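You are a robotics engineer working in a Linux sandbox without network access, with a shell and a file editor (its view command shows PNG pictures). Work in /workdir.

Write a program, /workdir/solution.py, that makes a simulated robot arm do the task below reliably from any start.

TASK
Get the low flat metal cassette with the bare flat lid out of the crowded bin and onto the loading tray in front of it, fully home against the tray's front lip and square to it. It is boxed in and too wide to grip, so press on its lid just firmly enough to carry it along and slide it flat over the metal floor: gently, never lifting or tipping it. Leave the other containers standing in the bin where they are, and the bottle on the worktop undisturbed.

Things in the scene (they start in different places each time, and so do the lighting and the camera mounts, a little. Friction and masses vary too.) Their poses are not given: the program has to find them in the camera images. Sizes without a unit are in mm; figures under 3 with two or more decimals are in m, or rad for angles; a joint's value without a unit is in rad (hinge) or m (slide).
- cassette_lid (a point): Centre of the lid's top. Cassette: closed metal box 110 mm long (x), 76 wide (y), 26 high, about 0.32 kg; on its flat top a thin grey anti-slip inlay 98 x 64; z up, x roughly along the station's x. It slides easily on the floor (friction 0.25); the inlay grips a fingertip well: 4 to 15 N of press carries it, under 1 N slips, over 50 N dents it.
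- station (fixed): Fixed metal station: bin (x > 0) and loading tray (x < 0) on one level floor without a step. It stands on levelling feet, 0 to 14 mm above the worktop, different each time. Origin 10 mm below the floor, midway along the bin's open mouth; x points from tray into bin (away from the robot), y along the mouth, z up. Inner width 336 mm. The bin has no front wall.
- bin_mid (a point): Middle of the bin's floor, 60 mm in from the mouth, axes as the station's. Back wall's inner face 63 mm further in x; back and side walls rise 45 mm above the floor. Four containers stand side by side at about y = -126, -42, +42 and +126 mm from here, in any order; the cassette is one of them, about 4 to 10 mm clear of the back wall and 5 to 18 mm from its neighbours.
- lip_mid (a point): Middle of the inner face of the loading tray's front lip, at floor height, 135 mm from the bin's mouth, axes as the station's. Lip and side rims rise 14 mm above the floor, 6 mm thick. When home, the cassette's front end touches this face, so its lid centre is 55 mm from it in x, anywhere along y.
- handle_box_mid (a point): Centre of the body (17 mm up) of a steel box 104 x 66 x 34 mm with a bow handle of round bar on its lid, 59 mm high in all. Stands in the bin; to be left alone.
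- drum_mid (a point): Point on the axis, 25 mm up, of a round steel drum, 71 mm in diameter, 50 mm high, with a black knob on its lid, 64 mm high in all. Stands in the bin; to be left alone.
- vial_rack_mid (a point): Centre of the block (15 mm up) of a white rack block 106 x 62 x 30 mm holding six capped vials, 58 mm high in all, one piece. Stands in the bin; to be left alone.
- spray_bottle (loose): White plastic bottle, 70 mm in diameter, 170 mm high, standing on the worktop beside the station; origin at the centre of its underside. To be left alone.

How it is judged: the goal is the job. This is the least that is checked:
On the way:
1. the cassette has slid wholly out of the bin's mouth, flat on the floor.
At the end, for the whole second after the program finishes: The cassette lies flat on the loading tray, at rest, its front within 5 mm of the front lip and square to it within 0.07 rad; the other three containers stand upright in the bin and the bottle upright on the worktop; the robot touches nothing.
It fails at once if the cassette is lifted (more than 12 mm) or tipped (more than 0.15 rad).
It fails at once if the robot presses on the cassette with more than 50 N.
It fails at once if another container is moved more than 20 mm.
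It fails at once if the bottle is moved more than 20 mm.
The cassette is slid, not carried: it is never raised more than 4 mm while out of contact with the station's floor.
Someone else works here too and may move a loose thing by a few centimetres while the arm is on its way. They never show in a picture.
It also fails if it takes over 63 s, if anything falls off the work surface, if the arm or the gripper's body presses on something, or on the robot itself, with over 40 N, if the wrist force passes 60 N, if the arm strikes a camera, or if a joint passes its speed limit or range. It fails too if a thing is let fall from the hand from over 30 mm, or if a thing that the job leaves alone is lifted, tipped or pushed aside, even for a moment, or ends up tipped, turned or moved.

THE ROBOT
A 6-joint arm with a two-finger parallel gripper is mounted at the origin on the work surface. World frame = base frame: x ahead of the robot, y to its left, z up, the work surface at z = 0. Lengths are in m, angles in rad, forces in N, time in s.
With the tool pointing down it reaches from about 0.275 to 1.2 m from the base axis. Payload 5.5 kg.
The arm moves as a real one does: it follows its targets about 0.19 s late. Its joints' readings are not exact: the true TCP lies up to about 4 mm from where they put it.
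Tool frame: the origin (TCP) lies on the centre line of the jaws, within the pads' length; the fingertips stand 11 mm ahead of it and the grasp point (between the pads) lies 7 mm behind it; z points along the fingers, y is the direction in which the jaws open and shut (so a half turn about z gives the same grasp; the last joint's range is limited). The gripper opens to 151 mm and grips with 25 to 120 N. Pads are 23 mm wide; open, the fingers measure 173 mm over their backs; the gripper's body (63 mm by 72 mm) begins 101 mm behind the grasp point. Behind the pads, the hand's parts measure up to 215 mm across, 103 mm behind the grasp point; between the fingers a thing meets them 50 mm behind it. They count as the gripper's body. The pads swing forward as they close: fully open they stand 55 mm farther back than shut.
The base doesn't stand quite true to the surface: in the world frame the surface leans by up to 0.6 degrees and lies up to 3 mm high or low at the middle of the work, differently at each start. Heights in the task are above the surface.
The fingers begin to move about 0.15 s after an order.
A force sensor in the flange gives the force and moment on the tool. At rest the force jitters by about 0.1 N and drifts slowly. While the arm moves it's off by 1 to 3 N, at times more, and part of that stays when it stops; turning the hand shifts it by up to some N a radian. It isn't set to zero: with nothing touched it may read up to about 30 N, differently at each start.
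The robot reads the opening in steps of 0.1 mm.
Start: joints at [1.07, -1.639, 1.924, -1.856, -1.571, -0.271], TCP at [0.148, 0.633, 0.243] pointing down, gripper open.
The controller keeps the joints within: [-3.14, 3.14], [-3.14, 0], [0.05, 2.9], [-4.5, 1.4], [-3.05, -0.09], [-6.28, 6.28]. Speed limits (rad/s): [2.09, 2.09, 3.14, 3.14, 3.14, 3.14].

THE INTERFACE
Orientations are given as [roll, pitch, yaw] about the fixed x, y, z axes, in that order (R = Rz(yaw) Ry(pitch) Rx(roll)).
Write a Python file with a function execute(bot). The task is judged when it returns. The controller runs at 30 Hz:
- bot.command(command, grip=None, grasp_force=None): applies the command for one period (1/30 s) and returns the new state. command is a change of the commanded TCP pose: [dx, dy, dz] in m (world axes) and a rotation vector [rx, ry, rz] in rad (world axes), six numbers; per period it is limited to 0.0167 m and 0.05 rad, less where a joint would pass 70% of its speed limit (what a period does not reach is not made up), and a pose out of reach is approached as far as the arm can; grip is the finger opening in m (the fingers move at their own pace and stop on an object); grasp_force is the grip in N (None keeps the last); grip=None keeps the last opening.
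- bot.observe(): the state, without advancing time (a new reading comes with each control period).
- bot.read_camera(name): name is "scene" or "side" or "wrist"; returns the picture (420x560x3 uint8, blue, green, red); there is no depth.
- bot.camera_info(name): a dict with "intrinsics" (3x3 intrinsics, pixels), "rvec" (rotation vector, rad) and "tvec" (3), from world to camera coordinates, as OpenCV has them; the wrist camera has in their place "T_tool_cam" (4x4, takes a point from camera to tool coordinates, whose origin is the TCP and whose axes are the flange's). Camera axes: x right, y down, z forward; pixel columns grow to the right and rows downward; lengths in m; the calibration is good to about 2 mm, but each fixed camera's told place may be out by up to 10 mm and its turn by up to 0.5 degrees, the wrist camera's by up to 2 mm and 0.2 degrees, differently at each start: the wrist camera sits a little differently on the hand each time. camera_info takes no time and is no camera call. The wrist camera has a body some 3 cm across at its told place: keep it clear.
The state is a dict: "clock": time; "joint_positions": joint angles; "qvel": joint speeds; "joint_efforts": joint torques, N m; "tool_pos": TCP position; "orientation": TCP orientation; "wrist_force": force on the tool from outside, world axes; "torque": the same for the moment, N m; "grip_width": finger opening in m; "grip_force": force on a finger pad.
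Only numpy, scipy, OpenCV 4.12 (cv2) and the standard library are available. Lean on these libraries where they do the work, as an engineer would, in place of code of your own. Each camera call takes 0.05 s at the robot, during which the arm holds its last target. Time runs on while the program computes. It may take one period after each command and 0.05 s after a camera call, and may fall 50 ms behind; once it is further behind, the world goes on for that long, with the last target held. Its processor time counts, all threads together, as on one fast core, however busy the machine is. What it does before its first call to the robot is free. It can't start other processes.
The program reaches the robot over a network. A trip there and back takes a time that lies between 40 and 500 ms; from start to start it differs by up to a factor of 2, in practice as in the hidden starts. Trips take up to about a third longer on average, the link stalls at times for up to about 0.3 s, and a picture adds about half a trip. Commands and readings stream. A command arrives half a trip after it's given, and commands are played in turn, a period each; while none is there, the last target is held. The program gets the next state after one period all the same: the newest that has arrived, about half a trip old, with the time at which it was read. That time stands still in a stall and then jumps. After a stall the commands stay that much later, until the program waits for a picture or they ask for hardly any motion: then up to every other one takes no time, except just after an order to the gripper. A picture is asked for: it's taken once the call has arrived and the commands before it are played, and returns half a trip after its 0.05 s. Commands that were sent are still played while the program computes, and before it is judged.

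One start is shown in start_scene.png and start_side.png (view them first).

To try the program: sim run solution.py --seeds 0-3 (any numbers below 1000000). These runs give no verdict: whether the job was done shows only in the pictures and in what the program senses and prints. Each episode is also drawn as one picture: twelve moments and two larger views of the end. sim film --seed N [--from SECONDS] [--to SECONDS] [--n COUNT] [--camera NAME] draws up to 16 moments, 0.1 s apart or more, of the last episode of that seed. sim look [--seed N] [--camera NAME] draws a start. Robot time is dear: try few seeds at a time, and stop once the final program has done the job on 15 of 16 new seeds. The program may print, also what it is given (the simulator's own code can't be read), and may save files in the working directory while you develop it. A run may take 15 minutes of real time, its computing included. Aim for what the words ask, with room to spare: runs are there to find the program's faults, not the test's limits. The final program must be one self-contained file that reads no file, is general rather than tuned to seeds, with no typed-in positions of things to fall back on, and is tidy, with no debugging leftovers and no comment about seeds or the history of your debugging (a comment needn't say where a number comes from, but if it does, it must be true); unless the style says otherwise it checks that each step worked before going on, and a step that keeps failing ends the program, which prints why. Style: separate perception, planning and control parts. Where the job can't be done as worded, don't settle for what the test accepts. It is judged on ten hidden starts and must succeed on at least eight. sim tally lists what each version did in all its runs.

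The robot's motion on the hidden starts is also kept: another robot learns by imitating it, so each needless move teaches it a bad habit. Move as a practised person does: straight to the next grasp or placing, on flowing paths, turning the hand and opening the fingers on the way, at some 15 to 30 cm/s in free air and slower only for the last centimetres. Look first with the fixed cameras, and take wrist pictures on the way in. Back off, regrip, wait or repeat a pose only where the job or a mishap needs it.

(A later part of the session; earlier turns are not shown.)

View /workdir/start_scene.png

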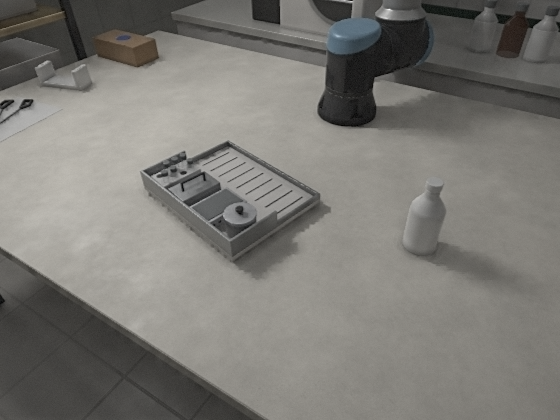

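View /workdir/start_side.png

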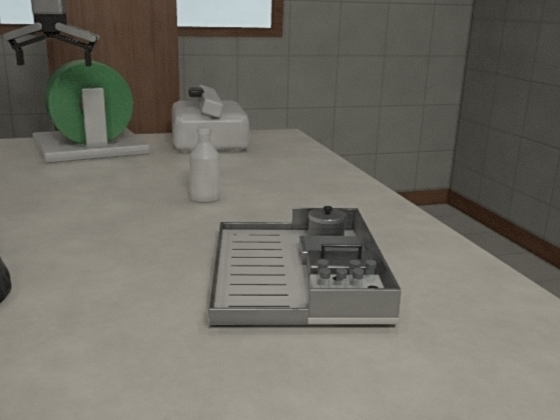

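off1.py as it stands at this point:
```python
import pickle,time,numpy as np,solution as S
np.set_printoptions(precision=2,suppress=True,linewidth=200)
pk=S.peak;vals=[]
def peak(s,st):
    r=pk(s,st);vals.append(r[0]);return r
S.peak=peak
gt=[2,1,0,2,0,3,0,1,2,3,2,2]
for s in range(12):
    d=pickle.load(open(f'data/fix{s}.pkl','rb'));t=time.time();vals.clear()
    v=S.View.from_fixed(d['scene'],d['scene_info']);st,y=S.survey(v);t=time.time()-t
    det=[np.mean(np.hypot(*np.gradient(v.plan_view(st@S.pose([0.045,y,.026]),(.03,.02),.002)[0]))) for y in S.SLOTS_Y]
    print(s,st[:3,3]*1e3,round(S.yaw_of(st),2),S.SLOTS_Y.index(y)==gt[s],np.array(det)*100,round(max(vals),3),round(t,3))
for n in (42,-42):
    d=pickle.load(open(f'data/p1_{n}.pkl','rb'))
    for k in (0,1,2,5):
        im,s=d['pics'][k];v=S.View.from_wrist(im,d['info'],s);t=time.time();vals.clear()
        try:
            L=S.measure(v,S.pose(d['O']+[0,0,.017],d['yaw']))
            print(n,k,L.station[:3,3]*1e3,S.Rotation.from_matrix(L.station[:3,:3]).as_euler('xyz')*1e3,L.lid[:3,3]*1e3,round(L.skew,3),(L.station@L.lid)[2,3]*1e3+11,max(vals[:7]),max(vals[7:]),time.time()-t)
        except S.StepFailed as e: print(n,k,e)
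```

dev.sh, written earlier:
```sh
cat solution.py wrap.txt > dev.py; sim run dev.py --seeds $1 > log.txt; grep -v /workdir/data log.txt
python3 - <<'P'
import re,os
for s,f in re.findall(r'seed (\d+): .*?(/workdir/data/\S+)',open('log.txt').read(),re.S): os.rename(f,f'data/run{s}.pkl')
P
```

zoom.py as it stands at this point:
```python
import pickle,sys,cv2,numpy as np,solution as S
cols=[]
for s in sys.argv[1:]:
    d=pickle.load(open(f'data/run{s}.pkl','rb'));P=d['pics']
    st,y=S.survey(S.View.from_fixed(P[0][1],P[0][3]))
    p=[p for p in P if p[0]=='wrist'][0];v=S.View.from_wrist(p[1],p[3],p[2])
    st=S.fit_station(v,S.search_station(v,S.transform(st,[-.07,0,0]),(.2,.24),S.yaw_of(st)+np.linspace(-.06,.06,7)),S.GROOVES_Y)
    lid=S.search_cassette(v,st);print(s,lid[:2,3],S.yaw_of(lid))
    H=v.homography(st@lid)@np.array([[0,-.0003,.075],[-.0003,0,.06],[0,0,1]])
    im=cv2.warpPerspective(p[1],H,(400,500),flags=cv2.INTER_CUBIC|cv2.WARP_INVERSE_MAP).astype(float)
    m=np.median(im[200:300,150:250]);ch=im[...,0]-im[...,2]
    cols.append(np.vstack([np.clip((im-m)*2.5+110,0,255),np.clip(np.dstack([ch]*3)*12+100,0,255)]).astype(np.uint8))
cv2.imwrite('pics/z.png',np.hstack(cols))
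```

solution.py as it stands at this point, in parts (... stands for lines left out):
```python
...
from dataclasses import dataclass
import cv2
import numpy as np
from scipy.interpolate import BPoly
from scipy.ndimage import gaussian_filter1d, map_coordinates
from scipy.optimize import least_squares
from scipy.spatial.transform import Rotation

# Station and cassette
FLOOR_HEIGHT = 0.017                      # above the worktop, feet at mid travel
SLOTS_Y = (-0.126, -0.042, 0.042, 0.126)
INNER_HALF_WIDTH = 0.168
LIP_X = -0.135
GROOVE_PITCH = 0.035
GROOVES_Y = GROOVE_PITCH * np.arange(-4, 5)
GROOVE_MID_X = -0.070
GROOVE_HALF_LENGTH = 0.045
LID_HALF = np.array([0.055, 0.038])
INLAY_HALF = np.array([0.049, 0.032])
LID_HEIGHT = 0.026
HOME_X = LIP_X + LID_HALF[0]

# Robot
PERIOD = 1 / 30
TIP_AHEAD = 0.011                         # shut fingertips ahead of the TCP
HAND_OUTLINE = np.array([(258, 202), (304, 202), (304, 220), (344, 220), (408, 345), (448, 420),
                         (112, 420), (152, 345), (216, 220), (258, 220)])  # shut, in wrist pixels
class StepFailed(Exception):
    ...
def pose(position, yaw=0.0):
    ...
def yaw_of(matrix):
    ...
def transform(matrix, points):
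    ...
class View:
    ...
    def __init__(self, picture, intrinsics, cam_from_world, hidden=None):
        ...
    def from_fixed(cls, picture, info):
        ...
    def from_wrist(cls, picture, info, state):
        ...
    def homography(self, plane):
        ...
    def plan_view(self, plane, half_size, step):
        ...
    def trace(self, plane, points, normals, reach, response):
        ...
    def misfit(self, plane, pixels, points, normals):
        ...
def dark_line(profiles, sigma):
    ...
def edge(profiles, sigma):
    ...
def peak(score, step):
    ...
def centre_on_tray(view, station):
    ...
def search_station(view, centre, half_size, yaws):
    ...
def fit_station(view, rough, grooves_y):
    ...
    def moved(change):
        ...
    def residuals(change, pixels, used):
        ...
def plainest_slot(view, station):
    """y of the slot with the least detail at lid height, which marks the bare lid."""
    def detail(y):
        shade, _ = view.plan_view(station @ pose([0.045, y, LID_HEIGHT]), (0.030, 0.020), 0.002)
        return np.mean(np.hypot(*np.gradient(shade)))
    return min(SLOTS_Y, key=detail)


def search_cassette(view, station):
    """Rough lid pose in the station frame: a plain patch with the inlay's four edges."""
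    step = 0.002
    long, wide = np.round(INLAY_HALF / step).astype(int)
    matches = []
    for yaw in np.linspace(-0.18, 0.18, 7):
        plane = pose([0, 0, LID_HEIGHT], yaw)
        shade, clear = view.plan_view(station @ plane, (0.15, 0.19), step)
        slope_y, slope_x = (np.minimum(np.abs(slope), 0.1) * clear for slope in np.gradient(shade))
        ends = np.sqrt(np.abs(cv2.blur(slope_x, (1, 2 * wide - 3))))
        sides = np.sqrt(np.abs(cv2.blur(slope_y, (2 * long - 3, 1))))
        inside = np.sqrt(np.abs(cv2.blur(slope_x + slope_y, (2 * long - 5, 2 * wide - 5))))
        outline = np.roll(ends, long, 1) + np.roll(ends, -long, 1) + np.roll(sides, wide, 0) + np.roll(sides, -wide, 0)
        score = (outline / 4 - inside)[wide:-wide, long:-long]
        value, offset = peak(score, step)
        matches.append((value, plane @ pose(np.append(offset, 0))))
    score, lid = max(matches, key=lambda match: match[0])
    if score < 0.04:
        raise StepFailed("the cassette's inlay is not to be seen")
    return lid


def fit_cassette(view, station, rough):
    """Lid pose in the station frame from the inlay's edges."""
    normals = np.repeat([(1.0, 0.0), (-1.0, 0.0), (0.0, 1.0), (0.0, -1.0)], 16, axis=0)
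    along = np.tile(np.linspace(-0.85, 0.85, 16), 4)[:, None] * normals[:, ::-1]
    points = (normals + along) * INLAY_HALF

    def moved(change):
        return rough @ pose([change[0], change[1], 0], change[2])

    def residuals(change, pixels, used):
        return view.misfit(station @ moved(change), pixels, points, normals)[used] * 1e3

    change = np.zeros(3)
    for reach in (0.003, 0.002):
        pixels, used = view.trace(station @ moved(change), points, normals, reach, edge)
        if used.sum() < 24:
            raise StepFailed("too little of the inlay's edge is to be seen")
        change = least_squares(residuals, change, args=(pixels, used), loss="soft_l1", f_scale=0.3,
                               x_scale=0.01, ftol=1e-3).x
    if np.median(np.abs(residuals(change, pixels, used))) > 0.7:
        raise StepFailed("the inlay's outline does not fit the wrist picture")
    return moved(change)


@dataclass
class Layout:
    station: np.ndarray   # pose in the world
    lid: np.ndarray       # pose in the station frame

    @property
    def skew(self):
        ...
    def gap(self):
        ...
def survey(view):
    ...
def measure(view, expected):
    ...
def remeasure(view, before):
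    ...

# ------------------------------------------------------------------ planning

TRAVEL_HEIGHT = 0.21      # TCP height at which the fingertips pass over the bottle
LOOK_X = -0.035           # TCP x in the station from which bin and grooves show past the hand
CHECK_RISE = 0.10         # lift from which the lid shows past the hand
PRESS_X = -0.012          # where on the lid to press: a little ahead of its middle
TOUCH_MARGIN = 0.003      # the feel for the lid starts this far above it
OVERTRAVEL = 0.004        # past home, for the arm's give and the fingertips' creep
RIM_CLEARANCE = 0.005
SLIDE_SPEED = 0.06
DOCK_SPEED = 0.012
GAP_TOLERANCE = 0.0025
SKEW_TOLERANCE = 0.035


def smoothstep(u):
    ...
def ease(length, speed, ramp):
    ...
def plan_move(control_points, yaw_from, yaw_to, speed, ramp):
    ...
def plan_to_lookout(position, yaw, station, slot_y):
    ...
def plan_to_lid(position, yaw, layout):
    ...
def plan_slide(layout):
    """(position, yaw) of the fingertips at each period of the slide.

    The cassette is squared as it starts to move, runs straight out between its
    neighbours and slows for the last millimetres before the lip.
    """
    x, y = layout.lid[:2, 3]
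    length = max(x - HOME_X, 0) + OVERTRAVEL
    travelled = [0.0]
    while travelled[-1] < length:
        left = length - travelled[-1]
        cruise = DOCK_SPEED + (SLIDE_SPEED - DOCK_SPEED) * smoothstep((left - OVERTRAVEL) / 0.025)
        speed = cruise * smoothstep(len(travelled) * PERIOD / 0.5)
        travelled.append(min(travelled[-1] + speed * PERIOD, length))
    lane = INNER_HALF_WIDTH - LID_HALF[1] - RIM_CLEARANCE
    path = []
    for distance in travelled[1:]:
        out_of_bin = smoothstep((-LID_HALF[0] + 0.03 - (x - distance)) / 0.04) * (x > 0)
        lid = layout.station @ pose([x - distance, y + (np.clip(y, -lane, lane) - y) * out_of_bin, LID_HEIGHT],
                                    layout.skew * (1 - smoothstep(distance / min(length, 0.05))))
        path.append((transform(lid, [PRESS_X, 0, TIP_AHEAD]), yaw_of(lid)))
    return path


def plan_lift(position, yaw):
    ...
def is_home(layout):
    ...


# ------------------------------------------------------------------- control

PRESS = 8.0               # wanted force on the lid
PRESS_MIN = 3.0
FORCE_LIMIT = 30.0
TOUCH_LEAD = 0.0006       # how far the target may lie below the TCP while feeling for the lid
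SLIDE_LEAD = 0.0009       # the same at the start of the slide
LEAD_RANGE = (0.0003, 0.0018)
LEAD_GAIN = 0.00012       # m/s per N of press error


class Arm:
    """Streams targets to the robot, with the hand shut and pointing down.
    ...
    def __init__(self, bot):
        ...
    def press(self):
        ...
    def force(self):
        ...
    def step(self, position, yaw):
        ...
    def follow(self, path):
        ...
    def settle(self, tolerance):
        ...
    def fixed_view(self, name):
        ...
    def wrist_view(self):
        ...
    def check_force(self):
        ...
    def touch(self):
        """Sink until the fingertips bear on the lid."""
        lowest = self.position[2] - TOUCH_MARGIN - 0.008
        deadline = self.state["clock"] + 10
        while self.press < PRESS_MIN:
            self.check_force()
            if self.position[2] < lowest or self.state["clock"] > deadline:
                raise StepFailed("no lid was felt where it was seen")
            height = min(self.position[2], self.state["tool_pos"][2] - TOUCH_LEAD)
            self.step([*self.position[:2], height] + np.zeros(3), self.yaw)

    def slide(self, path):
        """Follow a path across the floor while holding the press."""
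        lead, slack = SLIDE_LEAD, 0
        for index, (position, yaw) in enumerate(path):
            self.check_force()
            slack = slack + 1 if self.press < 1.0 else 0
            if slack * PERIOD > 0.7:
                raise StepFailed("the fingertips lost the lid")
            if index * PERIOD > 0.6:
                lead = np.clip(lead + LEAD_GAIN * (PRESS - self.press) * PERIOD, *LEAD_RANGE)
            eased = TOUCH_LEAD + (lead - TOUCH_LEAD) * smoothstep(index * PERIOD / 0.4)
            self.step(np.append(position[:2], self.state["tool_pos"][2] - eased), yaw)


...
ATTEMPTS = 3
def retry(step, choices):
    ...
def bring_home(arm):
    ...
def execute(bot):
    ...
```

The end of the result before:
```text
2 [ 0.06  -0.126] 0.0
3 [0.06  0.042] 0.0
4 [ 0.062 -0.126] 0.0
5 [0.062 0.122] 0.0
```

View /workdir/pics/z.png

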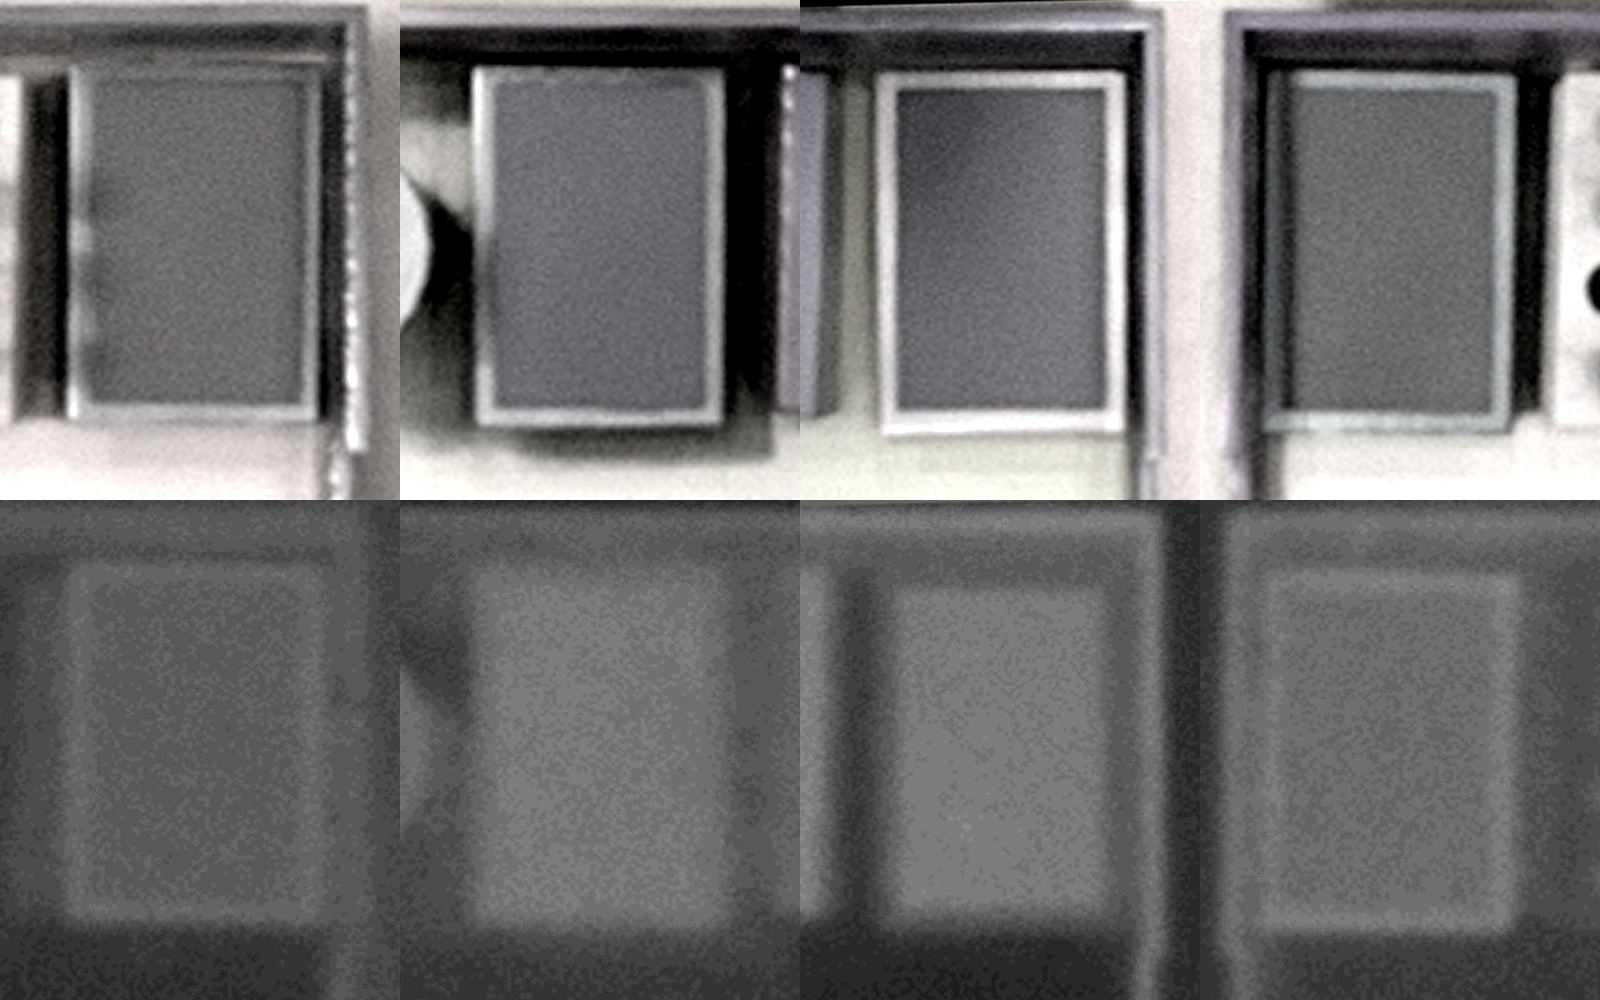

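```bash
cd /workdir; python3 - <<'E'
s=open('solution.py').read()
a=s.index('def search_cassette');b=s.index('@dataclass')
s=s[:a]+'''def search_cassette(view, station):
    """Rough lid pose in the station frame: a plain patch within the inlay's and lid's edges."""
    step = 0.002
    long, wide = np.round(INLAY_HALF / step).astype(int)
    matches = []
    for yaw in np.linspace(-0.18, 0.18, 7):
        plane = pose([0, 0, LID_HEIGHT], yaw)
        shade, clear = view.plan_view(station @ plane, (0.15, 0.19), step)
        slope_y, slope_x = (np.minimum(np.abs(slope), 0.1) * clear for slope in np.gradient(shade))
        ends = np.sqrt(np.abs(cv2.blur(slope_x, (1, 2 * wide - 3))))
        sides = np.sqrt(np.abs(cv2.blur(slope_y, (2 * long - 3, 1))))
        inside = np.sqrt(np.abs(cv2.blur(slope_x + slope_y, (2 * long - 5, 2 * wide - 5))))
        outlines = [np.roll(ends, round(x / step), 1) + np.roll(sides, round(y / step), 0)
                    for x, y in (INLAY_HALF, -INLAY_HALF, LID_HALF, -LID_HALF)]
        value, offset = peak((np.mean(outlines, axis=0) / 2 - inside)[wide:-wide, long:-long], step)
        matches.append((value, plane @ pose(np.append(offset, 0))))
    score, lid = max(matches, key=lambda match: match[0])
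    if score < 0.02:
        raise StepFailed("the cassette's lid is not to be seen")
    return lid


def fit_cassette(view, station, rough):
    """Lid pose in the station frame at which the inlay's and lid's edges line up best."""
    step = 0.0005
    shifts = np.arange(-0.005, 0.005, 0.0001)

    def align(shade, clear, axis):
        """Best score and shift along the lid's x or y, which runs along the arrays' rows."""
        across, along = ((np.arange(size) - size // 2) * step for size in shade.shape)
        band = np.abs(across) < 0.9 * INLAY_HALF[1 - axis]
        strength = np.sqrt(np.mean((edge(shade, 0.0007 / step) * clear)[band], axis=0))
        edges = np.array([INLAY_HALF[axis], -INLAY_HALF[axis], LID_HALF[axis], -LID_HALF[axis]])
        scores = np.interp(shifts[:, None] + edges, along, strength).sum(axis=1)
        return scores.max(), shifts[scores.argmax()]

    matches = []
    for yaw in np.linspace(-0.07, 0.07, 29):
        plane = rough @ pose([0, 0, 0], yaw)
        shade, clear = view.plan_view(station @ plane, LID_HALF + 0.008, step)
        (score_x, x), (score_y, y) = align(shade, clear, 0), align(shade.T, clear.T, 1)
        matches.append((score_x + score_y, plane @ pose([x, y, 0])))
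    return max(matches, key=lambda match: match[0])[1]


'''+s[b:]
open('solution.py','w').write(s)
E
python3 off1.py | tail -8; python3 ana.py 2 3 4 5
cat > bundle.py <<'E'
import pickle,glob,cv2,numpy as np,solution as S
from solution import *
np.set_printoptions(precision=2,suppress=True,linewidth=200)
obs=[]
along=GROOVE_MID_X+np.linspace(-.036,.036,10)
for f in sorted(glob.glob('data/run*.pkl')):
    d=pickle.load(open(f,'rb'));P=d['pics'];st,y=survey(View.from_fixed(P[0][1],P[0][3]))
    p=[p for p in P if p[0]=='wrist'][0];v=View.from_wrist(p[1],p[3],p[2]);L=measure(v,st)
    pts=np.array([(x,y) for y in GROOVES_Y for x in along]);n=np.tile([0.,1],(90,1))
    px,u=v.trace(L.station,pts,n,.002,dark_line);r=v.misfit(L.station,px,pts,n);r[~u]=np.nan
    e=np.array([(GROOVE_MID_X+s*GROOVE_HALF_LENGTH,y) for s in (-1,1) for y in GROOVES_Y]);ne=np.tile([1.,0],(18,1))
    pe,ue=v.trace(L.station,e,ne,.002,edge);re=v.misfit(L.station,pe,e,ne);re[~ue]=np.nan
    print(f,np.nanmean(r.reshape(9,10),1)*1e3,re*1e3)
    obs.append((v,L.station,np.r_[pts[u],e[ue]],np.r_[n[u],ne[ue]],np.r_[px[u],pe[ue]],p[3]['intrinsics']))
def res(z,fixk=None):
    o=[]
    for i,(v,st,p,n,px,K) in enumerate(obs):
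        c=z[2+6*i:8+6*i];M=pose(c[:3]);M[:3,:3]=Rotation.from_rotvec(c[3:]).as_matrix()
        q=(px-K[:2,2])/K[0,0];q=q*(1-z[0]*(q**2).sum(1,keepdims=True))*K[0,0]+K[:2,2]
        pp=p.copy();pp[:,0]=GROOVE_MID_X+(p[:,0]-GROOVE_MID_X)*(1+z[1])
        o.append(v.misfit(st@M,q,pp,n)*1e3)
    return np.concatenate(o)
z0=np.zeros(2+6*len(obs));r=least_squares(res,z0,loss='soft_l1',f_scale=.2,x_scale=.01)
print(np.std(res(z0)),np.std(r.fun),r.x[:2]*100,'\n',r.x[2:].reshape(-1,6)*1e3)
E
python3 bundle.py
```

```text
42 0 [568.19 -34.38  13.5 ] [  12.03   -1.7  -300.92] [63.5  40.01 26.  ] -0.03 51.089420362873014 0.11468391120433807 0.16052933037281036 0.06258440017700195
42 1 [567.98 -34.39  13.13] [  10.98   -2.67 -298.91] [64.   40.05 26.  ] -0.025 50.73649230220049 0.0652591735124588 0.1727672666311264 0.06197834014892578
42 2 the tray's grooves do not fit the wrist picture
42 5 [567.94 -35.    13.26] [   9.98   -1.97 -299.11] [ 5.51 38.5  26.  ] -0.01 50.65439970184653 0.05187210813164711 0.1012052372097969 0.05994582176208496
-42 0 [563.25  60.94  13.31] [  7.9   -0.31 257.15] [ 61.5 -43.5  26. ] 0.0 49.9826544503579 0.09067820012569427 0.17191393673419952 0.05819845199584961
-42 1 the tray's grooves do not fit the wrist picture
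-42 2 the tray's grooves do not fit the wrist picture
-42 5 [563.39  60.03  12.96] [ 11.96   1.88 254.66] [  3.5 -43.5  26. ] 0.0 49.432560389035324 0.042303550988435745 0.10707928985357285 0.060053348541259766
2 slotok lid [  72.5 -124.5] skew -0.010 dz(contact-vision) -1.5 tilt [10.8 -7.1] press max 9.3 mid 4.5..9.3 drag 6.4 side 1.4 t look 4.3 touch 10.1 off 14.0 | end [ -80.  -124.5] -0.005 dst [ 0.   0.3 -0.6]
3 slotok lid [61. 42.] skew 0.000 dz(contact-vision) -2.4 tilt [  8.8 -15.3] press max 9.8 mid 4.7..9.8 drag 7.2 side 1.7 t look 3.7 touch 8.9 off 12.7 | end [-80.  42.] -0.010 dst [0.  0.4 0.9]
4 slotok lid [  61.5 -126.5] skew 0.000 dz(contact-vision) -0.1 tilt [ 3.9 -2.5] press max 9.8 mid 4.0..9.8 drag 6.2 side 1.0 t look 4.6 touch 9.0 off 12.9 | end [ -79.  -125.5] 0.000 dst [-0.3  0.1 -0.9]
5 slotok lid [ 61.1 125. ] skew -0.015 dz(contact-vision) -0.4 tilt [ 9.1 -7.4] press max 8.9 mid 4.0..8.9 drag 6.6 side 1.9 t look 3.8 touch 8.2 off 12.2 | end [-79.  126.5] -0.005 dst [-0.5 -0.3 -0.4]
data/run2.pkl [-0.03  0.   -0.07 -0.02  0.    0.02  0.06  0.02 -0.02] [ nan  nan  nan  nan  0.8  1.   1.   0.2 -0.  -0.   0.2  0.  -0.4 -0.2 -0.4 -0.6 -0.2 -0.4]
data/run3.pkl [-0.02 -0.02 -0.02 -0.   -0.03  0.04 -0.   -0.    0.02] [ 1.   0.8  1.2  nan  nan  nan  nan  nan  nan -0.4 -0.6 -0.2 -0.6  0.  -0.2 -0.2  0.2  0.4]
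data/run4.pkl [-0.1  -0.12 -0.04  0.04  0.02  0.04  0.04 -0.02  0.  ] [ nan  nan  nan  0.8  0.8  0.6  0.6  0.6  0.2  0.2  0.2 -0.2 -0.4 -0.6 -0.8 -0.8 -0.8 -1. ]
data/run5.pkl [ 0.06  0.02 -0.06 -0.1  -0.06  0.02  0.02 -0.    0.1 ] [-0.   0.6  1.   0.8  0.6  nan  nan  nan  nan -0.6 -0.2 -0.4 -0.4  0.2 -0.2 -0.  -0.2  0.6]
0.23719766441816256 0.11926697791178256 [-0.23 -1.63] 
 [[ 0.48  0.12 -0.34  0.74  9.9   2.65]
 [ 0.59 -0.09 -0.16 -0.99  4.19 -1.74]
 [ 0.34  0.12 -0.21  0.41 10.29  3.39]
 [ 0.6  -0.09 -0.07  1.52 10.48 -3.2 ]]
```

```bash
cd /workdir; python3 - <<'E'
s=open('solution.py').read()
s=s.replace("GROOVE_HALF_LENGTH = 0.045","GROOVE_HALF_LENGTH = 0.0443")
s=s.replace("LIP_X = -0.135\n","LIP_X = -0.135\nBACK_WALL_X = 0.123\n")
a=s.index('def search_cassette');b=s.index('@dataclass')
s=s[:a]+'''def presence(slope):
    """Evidence of an edge; it levels off, so that one strong edge cannot outvote several faint ones."""
    return np.log1p(np.abs(slope) / 0.004)


def search_cassette(view, station):
    """Rough lid pose in the station frame: a plain patch within the inlay's and lid's edges."""
    step = 0.002
    long, wide = np.round(INLAY_HALF / step).astype(int)
    matches = []
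    for yaw in np.linspace(-0.18, 0.18, 7):
        plane = pose([0, 0, LID_HEIGHT], yaw)
        shade, clear = view.plan_view(station @ plane, (0.15, 0.19), step)
        slope_y, slope_x = (slope * clear for slope in np.gradient(shade))
        ends = presence(cv2.blur(slope_x, (1, 2 * wide - 3)))
        sides = presence(cv2.blur(slope_y, (2 * long - 3, 1)))
        outlines = [np.roll(ends, round(x / step), 1) + np.roll(sides, round(y / step), 0)
                    for x, y in (INLAY_HALF, -INLAY_HALF, LID_HALF, -LID_HALF)]
        detail = presence(cv2.blur(np.abs(slope_x) + np.abs(slope_y), (2 * long - 5, 2 * wide - 5)))
        value, offset = peak((np.mean(outlines, axis=0) / 2 - 1.5 * detail)[wide:-wide, long:-long], step)
        matches.append((value, plane @ pose(np.append(offset, 0))))
    score, lid = max(matches, key=lambda match: match[0])
    return lid


def fit_cassette(view, station, rough):
    """Lid pose in the station frame at which the inlay's and lid's edges line up best."""
    step, reach = 0.0005, 0.012
    shifts = np.arange(-reach, reach, 0.0001)
    limits = ((LIP_X, BACK_WALL_X), (-INNER_HALF_WIDTH, INNER_HALF_WIDTH))

    def align(shade, clear, axis):
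        """Best score and shift along the lid's x or y, which runs along the arrays' rows."""
        across, along = ((np.arange(size) - size // 2) * step for size in shade.shape)
        band = np.abs(across) < 0.85 * INLAY_HALF[1 - axis]
        slope = np.mean(np.gradient(shade[band], axis=1) * clear[band], axis=0)
        evidence = presence(gaussian_filter1d(slope, 0.0007 / step) * 0.002 / step)

        def at(offsets):
            return np.interp(shifts[:, None] + offsets, along, evidence)

        edges = at(np.outer([1, -1], [INLAY_HALF[axis], LID_HALF[axis]]).ravel())
        inside = at(np.linspace(-1, 1, 101) * (INLAY_HALF[axis] - 0.003))
        low, high = np.array(limits[axis]) - rough[axis, 3]
        fits = (shifts - LID_HALF[axis] > low - 0.003) & (shifts + LID_HALF[axis] < high + 0.001)
        scores = np.where(fits, edges.sum(axis=1) - inside.max(axis=1), -np.inf)
        return scores.max(), shifts[scores.argmax()]

    matches = []
    for yaw in np.linspace(-0.07, 0.07, 29):
        plane = rough @ pose([0, 0, 0], yaw)
        shade, clear = view.plan_view(station @ plane, LID_HALF + reach + 0.002, step)
        (score_x, x), (score_y, y) = align(shade, clear, 0), align(shade.T, clear.T, 1)
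        matches.append((score_x + score_y, plane @ pose([x, y, 0])))
    score, lid = max(matches, key=lambda match: match[0])
    return lid


'''+s[b:]
open('solution.py','w').write(s)
E
cat > off3.py <<'E'
import pickle,glob,sys,time,cv2,numpy as np,re
src=open('solution.py').read().replace("    score, lid = max(matches, key=lambda match: match[0])\n","    score, lid = max(matches, key=lambda match: match[0]);SC.append(score)\n")
SC=[];exec(src)
np.set_printoptions(precision=1,suppress=True,linewidth=200)
tiles=[]
for f in sorted(glob.glob('data/run*.pkl'),key=lambda f:int(re.findall(r'\d+',f)[0])):
    d=pickle.load(open(f,'rb'));P=d['pics'];st,y=survey(View.from_fixed(P[0][1],P[0][3]))
    W=[p for p in P if p[0]=='wrist'];L=None
    for p in W:
        v=View.from_wrist(p[1],p[3],p[2]);SC.clear();t=time.time()
        first=p[2]['clock']<7
        try: l=measure(v,st) if first else remeasure(v,L)
        except StepFailed as e: print(f,e,SC);continue
        t=time.time()-t
        if first:L=l
        r=search_cassette(v,l.station)
        print(f,first,'rough',r[:2,3]*1e3,round(yaw_of(r),2),'fine',l.lid[:2,3]*1e3,round(l.skew,3),np.array(SC[:2]).round(2).tolist(),round(t,3))
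        H=v.homography(l.station@l.lid)@np.array([[0,-.0005,.07],[-.0005,0,.05],[0,0,1]])
        im=cv2.warpPerspective(p[1],H,(200,280),flags=cv2.INTER_CUBIC|cv2.WARP_INVERSE_MAP).astype(float)
        im=np.clip((im-np.median(im[100:160,80:120]))*2.5+110,0,255).astype(np.uint8)
        for h in (INLAY_HALF,LID_HALF):
            for a in(-1,1):
                for b in(-1,1): cv2.circle(im,(int(100+a*h[1]*2000),int(140+b*h[0]*2000)),1,(0,0,255),-1)
        cv2.putText(im,f[8:-4],(70,140),0,.7,(0,255,255),2);tiles.append(im)
tiles+=[tiles[0]*0]*(-len(tiles)%10)
cv2.imwrite('pics/z.png',np.vstack([np.hstack(tiles[i:i+10]) for i in range(0,len(tiles),10)]))
E
python3 off3.py
```

View /workdir/pics/z.png

```text
data/run2.pkl True rough [-115.2 -103. ] -0.12 fine [-126.8  -99.9] -0.19 [1.17, -inf] 0.074
data/run2.pkl True rough [-115.9 -100.9] -0.18 fine [-127.6  -97.9] -0.25 [1.12, -inf] 0.071
data/run2.pkl False rough [118.  142.9] -0.12 fine [103.9 133.4] -0.19 [0.9, -inf] 0.057
data/run3.pkl True rough [58. 42.] 0.0 fine [60.5 42.4] 0.0 [1.15, 27.7] 0.073
data/run3.pkl False rough [121.5 120.2] -0.18 fine [110.8 127. ] -0.25 [1.19, -inf] 0.059
data/run4.pkl True rough [  60. -126.] 0.0 fine [  61.4 -127. ] -0.005 [0.97, 28.6] 0.076
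data/run4.pkl False rough [ 98. 158.] 0.0 fine [ 85.2 146.9] -0.07 [0.94, -inf] 0.057
data/run5.pkl True rough [-115.4  104.9] 0.12 fine [-127.5  106.8] 0.05 [1.13, -inf] 0.071
data/run5.pkl False rough [-80. 126.] 0.0 fine [-79.5 125.6] 0.01 [0.93, 24.97] 0.057
```

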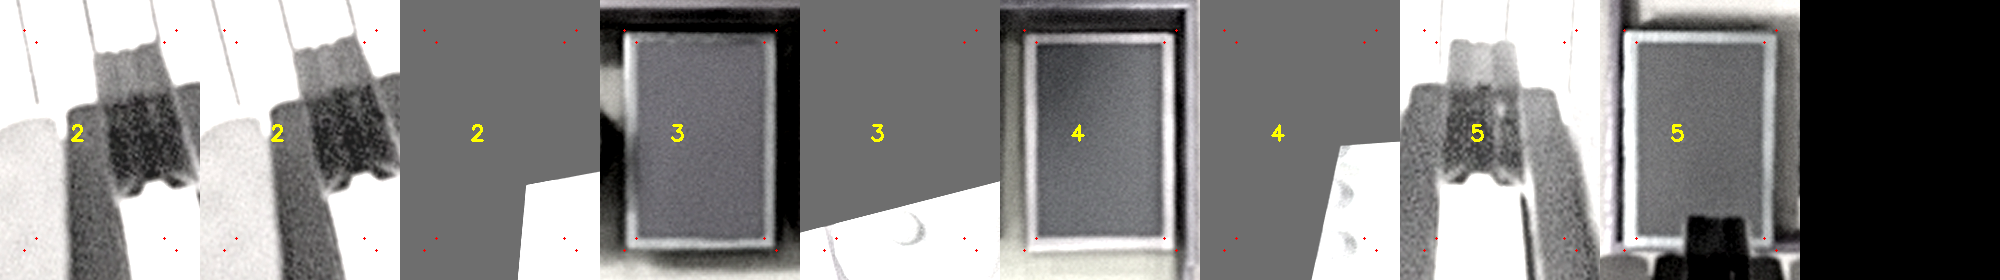

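```bash
cd /workdir; python3 - <<'E'
s=open('solution.py').read()
a=s.index('def search_cassette');b=s.index('@dataclass')
s=s[:a]+'''def search_cassette(view, station):
    """Rough lid pose in the station frame: a plain patch within the inlay's and lid's edges."""
    step = 0.001
    half_size = np.array([0.15, 0.19])
    long, wide = np.round(2 * (INLAY_HALF - 0.003) / step).astype(int) + 1
    u, v = np.meshgrid(*(np.linspace(-half, half, 2 * round(half / step) + 1) for half in half_size))
    matches = []
    for yaw in np.linspace(-0.12, 0.12, 9):
        plane = pose([0, 0, LID_HEIGHT], yaw)
        shade, clear = view.plan_view(station @ plane, half_size, step)
        slope_y, slope_x = (slope * clear for slope in np.gradient(shade))
        ends, sides = presence(cv2.blur(slope_x, (1, wide))), presence(cv2.blur(slope_y, (long, 1)))
        outline = sum(np.roll(ends, round(x / step), 1) + np.roll(sides, round(y / step), 0)
                      for x, y in (INLAY_HALF, -INLAY_HALF, LID_HALF, -LID_HALF))
        lines_inside = cv2.dilate(ends, np.ones((1, long))) + cv2.dilate(sides, np.ones((wide, 1)))
        detail = presence(cv2.blur(np.abs(slope_x) + np.abs(slope_y), (long, wide)))
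        x, y = np.cos(yaw) * u - np.sin(yaw) * v, np.sin(yaw) * u + np.cos(yaw) * v
        possible = ((x > HOME_X - 0.003) & (x < BACK_WALL_X - LID_HALF[0])
                    & (np.abs(y) < INNER_HALF_WIDTH - LID_HALF[1] + 0.002) & (cv2.blur(clear, (long, wide)) > 0.7))
        value, offset = peak(np.where(possible, outline - lines_inside - 6 * detail, -100), step)
        matches.append((value, plane @ pose(np.append(offset, 0))))
    score, lid = max(matches, key=lambda match: match[0])
    return lid


def fit_cassette(view, station, rough):
    """Lid pose in the station frame from the edges of the inlay and of the lid."""
    normals = np.repeat([(1.0, 0.0), (-1.0, 0.0), (0.0, 1.0), (0.0, -1.0)], 16, axis=0)
    square = normals + np.tile(np.linspace(-0.85, 0.85, 16), 4)[:, None] * normals[:, ::-1]
    points, normals = np.vstack([square * INLAY_HALF, square * LID_HALF]), np.vstack([normals, normals])

    def moved(change):
        return rough @ pose([change[0], change[1], 0], change[2])

    def residuals(change, pixels, used):
        return view.misfit(station @ moved(change), pixels, points, normals)[used] * 1e3

    change = np.zeros(3)
    for reach in (0.0025, 0.002):
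        pixels, used = view.trace(station @ moved(change), points, normals, reach, edge)
        if used.sum() < 32:
            raise StepFailed("too little of the lid's outline is to be seen")
        change = least_squares(residuals, change, args=(pixels, used), loss="soft_l1", f_scale=0.3,
                               x_scale=0.01, ftol=1e-3).x
    return moved(change)


'''+s[b:]
s=s.replace("np.abs(slope) / 0.004","np.abs(slope) / 0.002")
open('solution.py','w').write(s)
E
python3 off3.py;python3 off1.py | tail -8
```

View /workdir/pics/z.png

```text
data/run2.pkl True rough [  61.3 -124.9] -0.03 fine [  61.7 -124.6] -0.01 [8.89, 8.89] 0.063
data/run2.pkl True rough [  61.3 -124.9] -0.03 fine [  61.8 -124.5] -0.008 [9.71, 9.71] 0.062
data/run2.pkl False rough [ -81. -124.] 0.0 fine [ -80.4 -124.1] -0.009 [7.07, 7.07] 0.045
data/run3.pkl True rough [61. 42.] 0.0 fine [60.5 42.3] -0.002 [14.84, 14.84] 0.062
data/run3.pkl False rough [-79.  42.] 0.0 fine [-79.9  41.7] 0.002 [9.65, 9.65] 0.044
data/run4.pkl True rough [  61. -127.] 0.0 fine [  61.3 -126.7] 0.001 [14.32, 14.32] 0.061
data/run4.pkl False rough [ -80. -125.] 0.0 fine [ -80.  -124.9] -0.001 [11.35, 11.35] 0.046
data/run5.pkl True rough [ 60.8 125.2] -0.03 fine [ 60.5 125.9] -0.017 [10.39, 10.39] 0.062
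data/run5.pkl False rough [-79. 126.] 0.0 fine [-79.7 125.9] 0.004 [11.18, 11.18] 0.049
42 0 [568.73 -34.57  13.24] [  11.92    3.19 -301.51] [63.19 40.07 26.  ] -0.021 50.51927334573647 0.11522778123617172 13.994691848754883 0.06208491325378418
42 1 [568.53 -34.63  12.94] [  11.09    2.35 -300.59] [63.5  40.32 26.  ] -0.021 50.23196396348536 0.06576719135046005 16.225337982177734 0.06534051895141602
42 2 the tray's grooves do not fit the wrist picture
42 5 [568.32 -35.19  12.86] [   9.86    4.69 -300.85] [ 4.63 38.6  26.  ] -0.011 50.21722314666921 0.052043329924345016 10.59115219116211 0.06495809555053711
-42 0 [563.48  61.03  12.34] [  9.09  15.1  258.44] [ 61.07 -43.61  26.  ] 0.004 48.01775207101664 0.09122315049171448 13.540380477905273 0.06373715400695801
-42 1 the tray's grooves do not fit the wrist picture
-42 2 the tray's grooves do not fit the wrist picture
-42 5 [563.83  60.32  12.25] [ 11.68  13.12 257.45] [-56.16 127.18  26.  ] 0.001 51.471036501386415 0.042706966400146484 0.9034194946289062 0.06597208976745605
```

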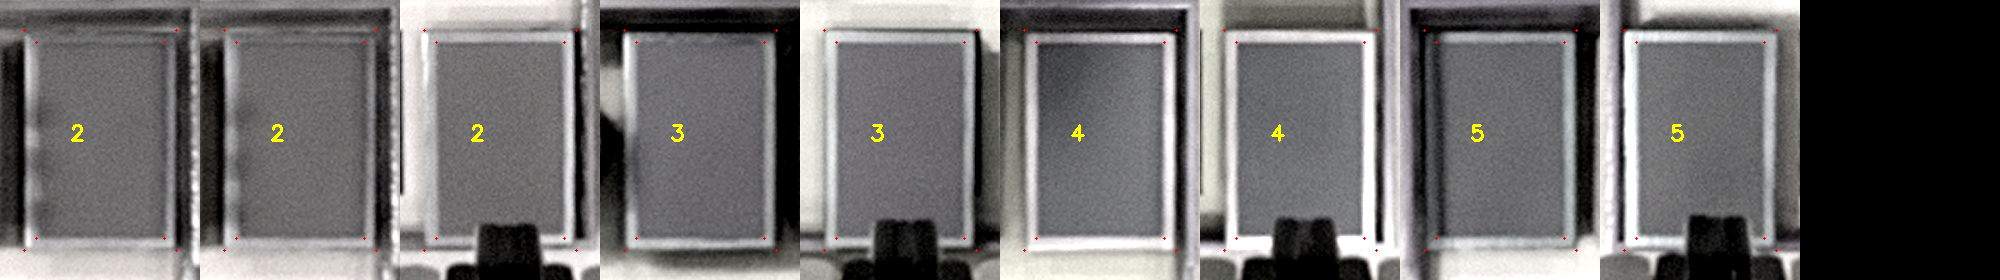

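```bash
cd /workdir; python3 - <<'E'
s=open('solution.py').read()
s=s.replace('''    score, lid = max(matches, key=lambda match: match[0])
    return lid
''','''    score, lid = max(matches, key=lambda match: match[0])
    if score < 3:
        raise StepFailed("the cassette's lid is not to be seen")
    return lid
''')
a=s.index('    lane = INNER');b=s.index('        path.append(')
s=s[:a]+'''    path = []
    for distance in travelled[1:]:
        skew = layout.skew * (1 - smoothstep(distance / min(length, 0.05)))
        lid = layout.station @ pose([x - distance, y, LID_HEIGHT], skew)
'''+s[b:]
s=s.replace("RIM_CLEARANCE = 0.005\n","")
s=s.replace("TOUCH_LEAD = 0.0006","TOUCH_LEAD = 0.0007").replace("SLIDE_LEAD = 0.0009","SLIDE_LEAD = 0.0010").replace("index * PERIOD / 0.4","index * PERIOD / 0.3")
s=s.replace("self.step([*self.position[:2], height] + np.zeros(3), self.yaw)","self.step(np.append(self.position[:2], height), self.yaw)")
s=s.replace("TOUCH_MARGIN = 0.003 ","TOUCH_MARGIN = 0.002 ")
open('solution.py','w').write(s)
E
bash dev.sh 6-11; python3 ana.py 2 3 4 5 6 7 8 9 10 11; python3 off3.py
```

View /workdir/pics/z.png

View /workdir/pics/f.png

```text
seed 6: ran (16.67 s, 0.22 s of it while the program computed)
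  peaks (forces smoothed over 0.04 s; joint_speed as a share of its limit): {'wrist_N': 11.02, 'joint_speed': 0.35}
  printed:
    The cassette is 0.2 mm from the lip and -0.001 rad off square.
    Done.
seed 7: ran (14.15 s, 0.24 s of it while the program computed)
  peaks (forces smoothed over 0.04 s; joint_speed as a share of its limit): {'wrist_N': 11.49, 'joint_speed': 0.32}
  printed:
    The cassette is 0.1 mm from the lip and 0.005 rad off square.
    Done.
seed 8: ran (14.35 s, 0.23 s of it while the program computed)
  peaks (forces smoothed over 0.04 s; joint_speed as a share of its limit): {'wrist_N': 10.78, 'joint_speed': 0.29}
  printed:
    The cassette is 0.4 mm from the lip and -0.001 rad off square.
    Done.
seed 9: ran (14.9 s, 0.23 s of it while the program computed)
  peaks (forces smoothed over 0.04 s; joint_speed as a share of its limit): {'wrist_N': 10.78, 'joint_speed': 0.29}
  printed:
    The cassette is -0.1 mm from the lip and 0.006 rad off square.
    Done.
seed 10: ran (13.92 s, 0.23 s of it while the program computed)
  peaks (forces smoothed over 0.04 s; joint_speed as a share of its limit): {'wrist_N': 9.75, 'joint_speed': 0.3}
  printed:
    The cassette is -0.1 mm from the lip and 0.001 rad off square.
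    Done.
seed 11: ran (13.03 s, 0.21 s of it while the program computed)
  peaks (forces smoothed over 0.04 s; joint_speed as a share of its limit): {'wrist_N': 11.59, 'joint_speed': 0.3}
  printed:
    The cassette is -0.2 mm from the lip and -0.003 rad off square.
    Done.
seed 6 drawn, picture: /workdir/pics/film_26_6.png
seed 7 drawn, picture: /workdir/pics/film_26_7.png
seed 8 drawn, picture: /workdir/pics/film_26_8.png
seed 9 drawn, picture: /workdir/pics/film_26_9.png
seed 10 drawn, picture: /workdir/pics/film_26_10.png
seed 11 drawn, picture: /workdir/pics/film_26_11.png
6 run
2 slotok lid [  61.7 -124.6] skew -0.010 dz(contact-vision) -0.9 tilt [9.  1.2] press max 9.3 mid 4.5..9.3 drag 6.4 side 1.4 t look 4.3 touch 10.1 off 14.0 | end [ -80.5 -124.1] -0.009 dst [-0.2  0.   0.2]
3 slotok lid [60.5 42.3] skew -0.002 dz(contact-vision) -1.2 tilt [ 8.3 -5.3] press max 9.8 mid 4.7..9.8 drag 7.1 side 1.7 t look 3.7 touch 8.9 off 12.7 | end [-79.9  41.7] 0.002 dst [-0.4  0.4  0.9]
4 slotok lid [  61.3 -126.7] skew 0.001 dz(contact-vision) 0.3 tilt [2.3 5.9] press max 9.8 mid 4.0..9.8 drag 6.2 side 1.0 t look 4.6 touch 9.0 off 12.9 | end [ -80.  -124.9] -0.001 dst [-0.4 -0.1 -0. ]
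5 slotok lid [ 60.5 125.9] skew -0.017 dz(contact-vision) 0.2 tilt [11.2  4.2] press max 8.9 mid 4.0..8.9 drag 6.5 side 1.9 t look 3.8 touch 8.2 off 12.2 | end [-79.7 125.9] 0.004 dst [-0.5  0.1  0.8]
6 slotok lid [  64.4 -125.6] skew 0.015 dz(contact-vision) -3.1 tilt [6.8 3.6] press max 10.8 mid 6.0..10.8 drag 5.9 side 2.1 t look 4.6 touch 9.9 off 13.9 | end [ -79.8 -125.6] -0.001 dst [-0.3  0.1 -0.2]
7 slotok lid [ 62.9 -42. ] skew -0.007 dz(contact-vision) -1.1 tilt [12.9 -0.3] press max 11.2 mid 5.0..11.2 drag 7.1 side 1.6 t look 3.8 touch 7.6 off 11.4 | end [-79.9 -42.2] 0.005 dst [-0.4  0.5  0.5]
8 slotok lid [59.2 40.8] skew -0.011 dz(contact-vision) -1.9 tilt [3.3 1.8] press max 10.8 mid 6.0..10.8 drag 5.3 side 1.1 t look 3.8 touch 7.9 off 11.8 | end [-79.6  41.4] -0.001 dst [-0.7  0.2  0.4]
9 slotok lid [ 59.4 127.1] skew -0.021 dz(contact-vision) -1.4 tilt [1.2 5.6] press max 10.6 mid 5.7..10.6 drag 4.9 side 1.3 t look 3.8 touch 8.3 off 12.1 | end [-80.1 126.9] 0.006 dst [-0.5  0.3  1.5]
10 slotok lid [61.4 42.9] skew -0.006 dz(contact-vision) -0.2 tilt [8.  6.3] press max 9.6 mid 5.4..9.6 drag 5.1 side 1.6 t look 4.0 touch 7.6 off 11.4 | end [-80.1  43. ] 0.001 dst [-0.6  0.2  0.3]
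11 slotok lid [61.7 41.5] skew -0.007 dz(contact-vision) 0.7 tilt [2.5 7.2] press max 11.4 mid 5.7..11.2 drag 6.9 side 1.3 t look 3.7 touch 6.7 off 10.4 | end [-80.2  41.7] -0.003 dst [-0.5  0.7  0.8]
data/run2.pkl True rough [  61.3 -124.9] -0.03 fine [  61.7 -124.6] -0.01 [8.89, 8.89] 0.071
data/run2.pkl True rough [  61.3 -124.9] -0.03 fine [  61.8 -124.5] -0.008 [9.71, 9.71] 0.067
data/run2.pkl False rough [ -81. -124.] 0.0 fine [ -80.4 -124.1] -0.009 [7.07, 7.07] 0.053
data/run3.pkl True rough [61. 42.] 0.0 fine [60.5 42.3] -0.002 [14.84, 14.84] 0.061
data/run3.pkl False rough [-79.  42.] 0.0 fine [-79.9  41.7] 0.002 [9.65, 9.65] 0.05
data/run4.pkl True rough [  61. -127.] 0.0 fine [  61.3 -126.7] 0.001 [14.32, 14.32] 0.062
data/run4.pkl False rough [ -80. -125.] 0.0 fine [ -80.  -124.9] -0.001 [11.35, 11.35] 0.048
data/run5.pkl True rough [ 60.8 125.2] -0.03 fine [ 60.5 125.9] -0.017 [10.39, 10.39] 0.065
data/run5.pkl False rough [-79. 126.] 0.0 fine [-79.7 125.9] 0.004 [11.18, 11.18] 0.052
data/run6.pkl True rough [  64. -126.] 0.0 fine [  64.4 -125.6] 0.015 [11.62, 11.62] 0.071
data/run6.pkl False rough [ -80. -126.] 0.0 fine [ -79.8 -125.6] -0.001 [10.21, 10.21] 0.049
data/run7.pkl True rough [ 63. -42.] 0.0 fine [ 62.9 -42. ] -0.007 [12.75, 12.75] 0.064
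data/run7.pkl False rough [-80. -42.] 0.0 fine [-79.9 -42.2] 0.005 [10.51, 10.51] 0.05
data/run8.pkl True rough [59.3 41.2] -0.03 fine [59.2 40.8] -0.011 [15.54, 15.54] 0.061
data/run8.pkl False rough [-80.  41.] 0.0 fine [-79.6  41.4] -0.001 [11.53, 11.53] 0.047
data/run9.pkl True rough [ 59. 127.] 0.0 fine [ 59.4 127.1] -0.021 [7.94, 7.94] 0.059
data/run9.pkl False rough [-80. 127.] 0.0 fine [-80.1 126.9] 0.006 [8.02, 8.02] 0.045
data/run10.pkl True rough [61. 43.] 0.0 fine [61.4 42.9] -0.006 [13.0, 13.0] 0.063
data/run10.pkl False rough [-80.  43.] 0.0 fine [-80.1  43. ] 0.001 [11.71, 11.71] 0.048
data/run11.pkl True rough [61.3 42.2] -0.03 fine [61.7 41.5] -0.007 [12.29, 12.29] 0.061
data/run11.pkl False rough [-80.  42.] 0.0 fine [-80.2  41.7] -0.003 [11.33, 11.33] 0.047
```

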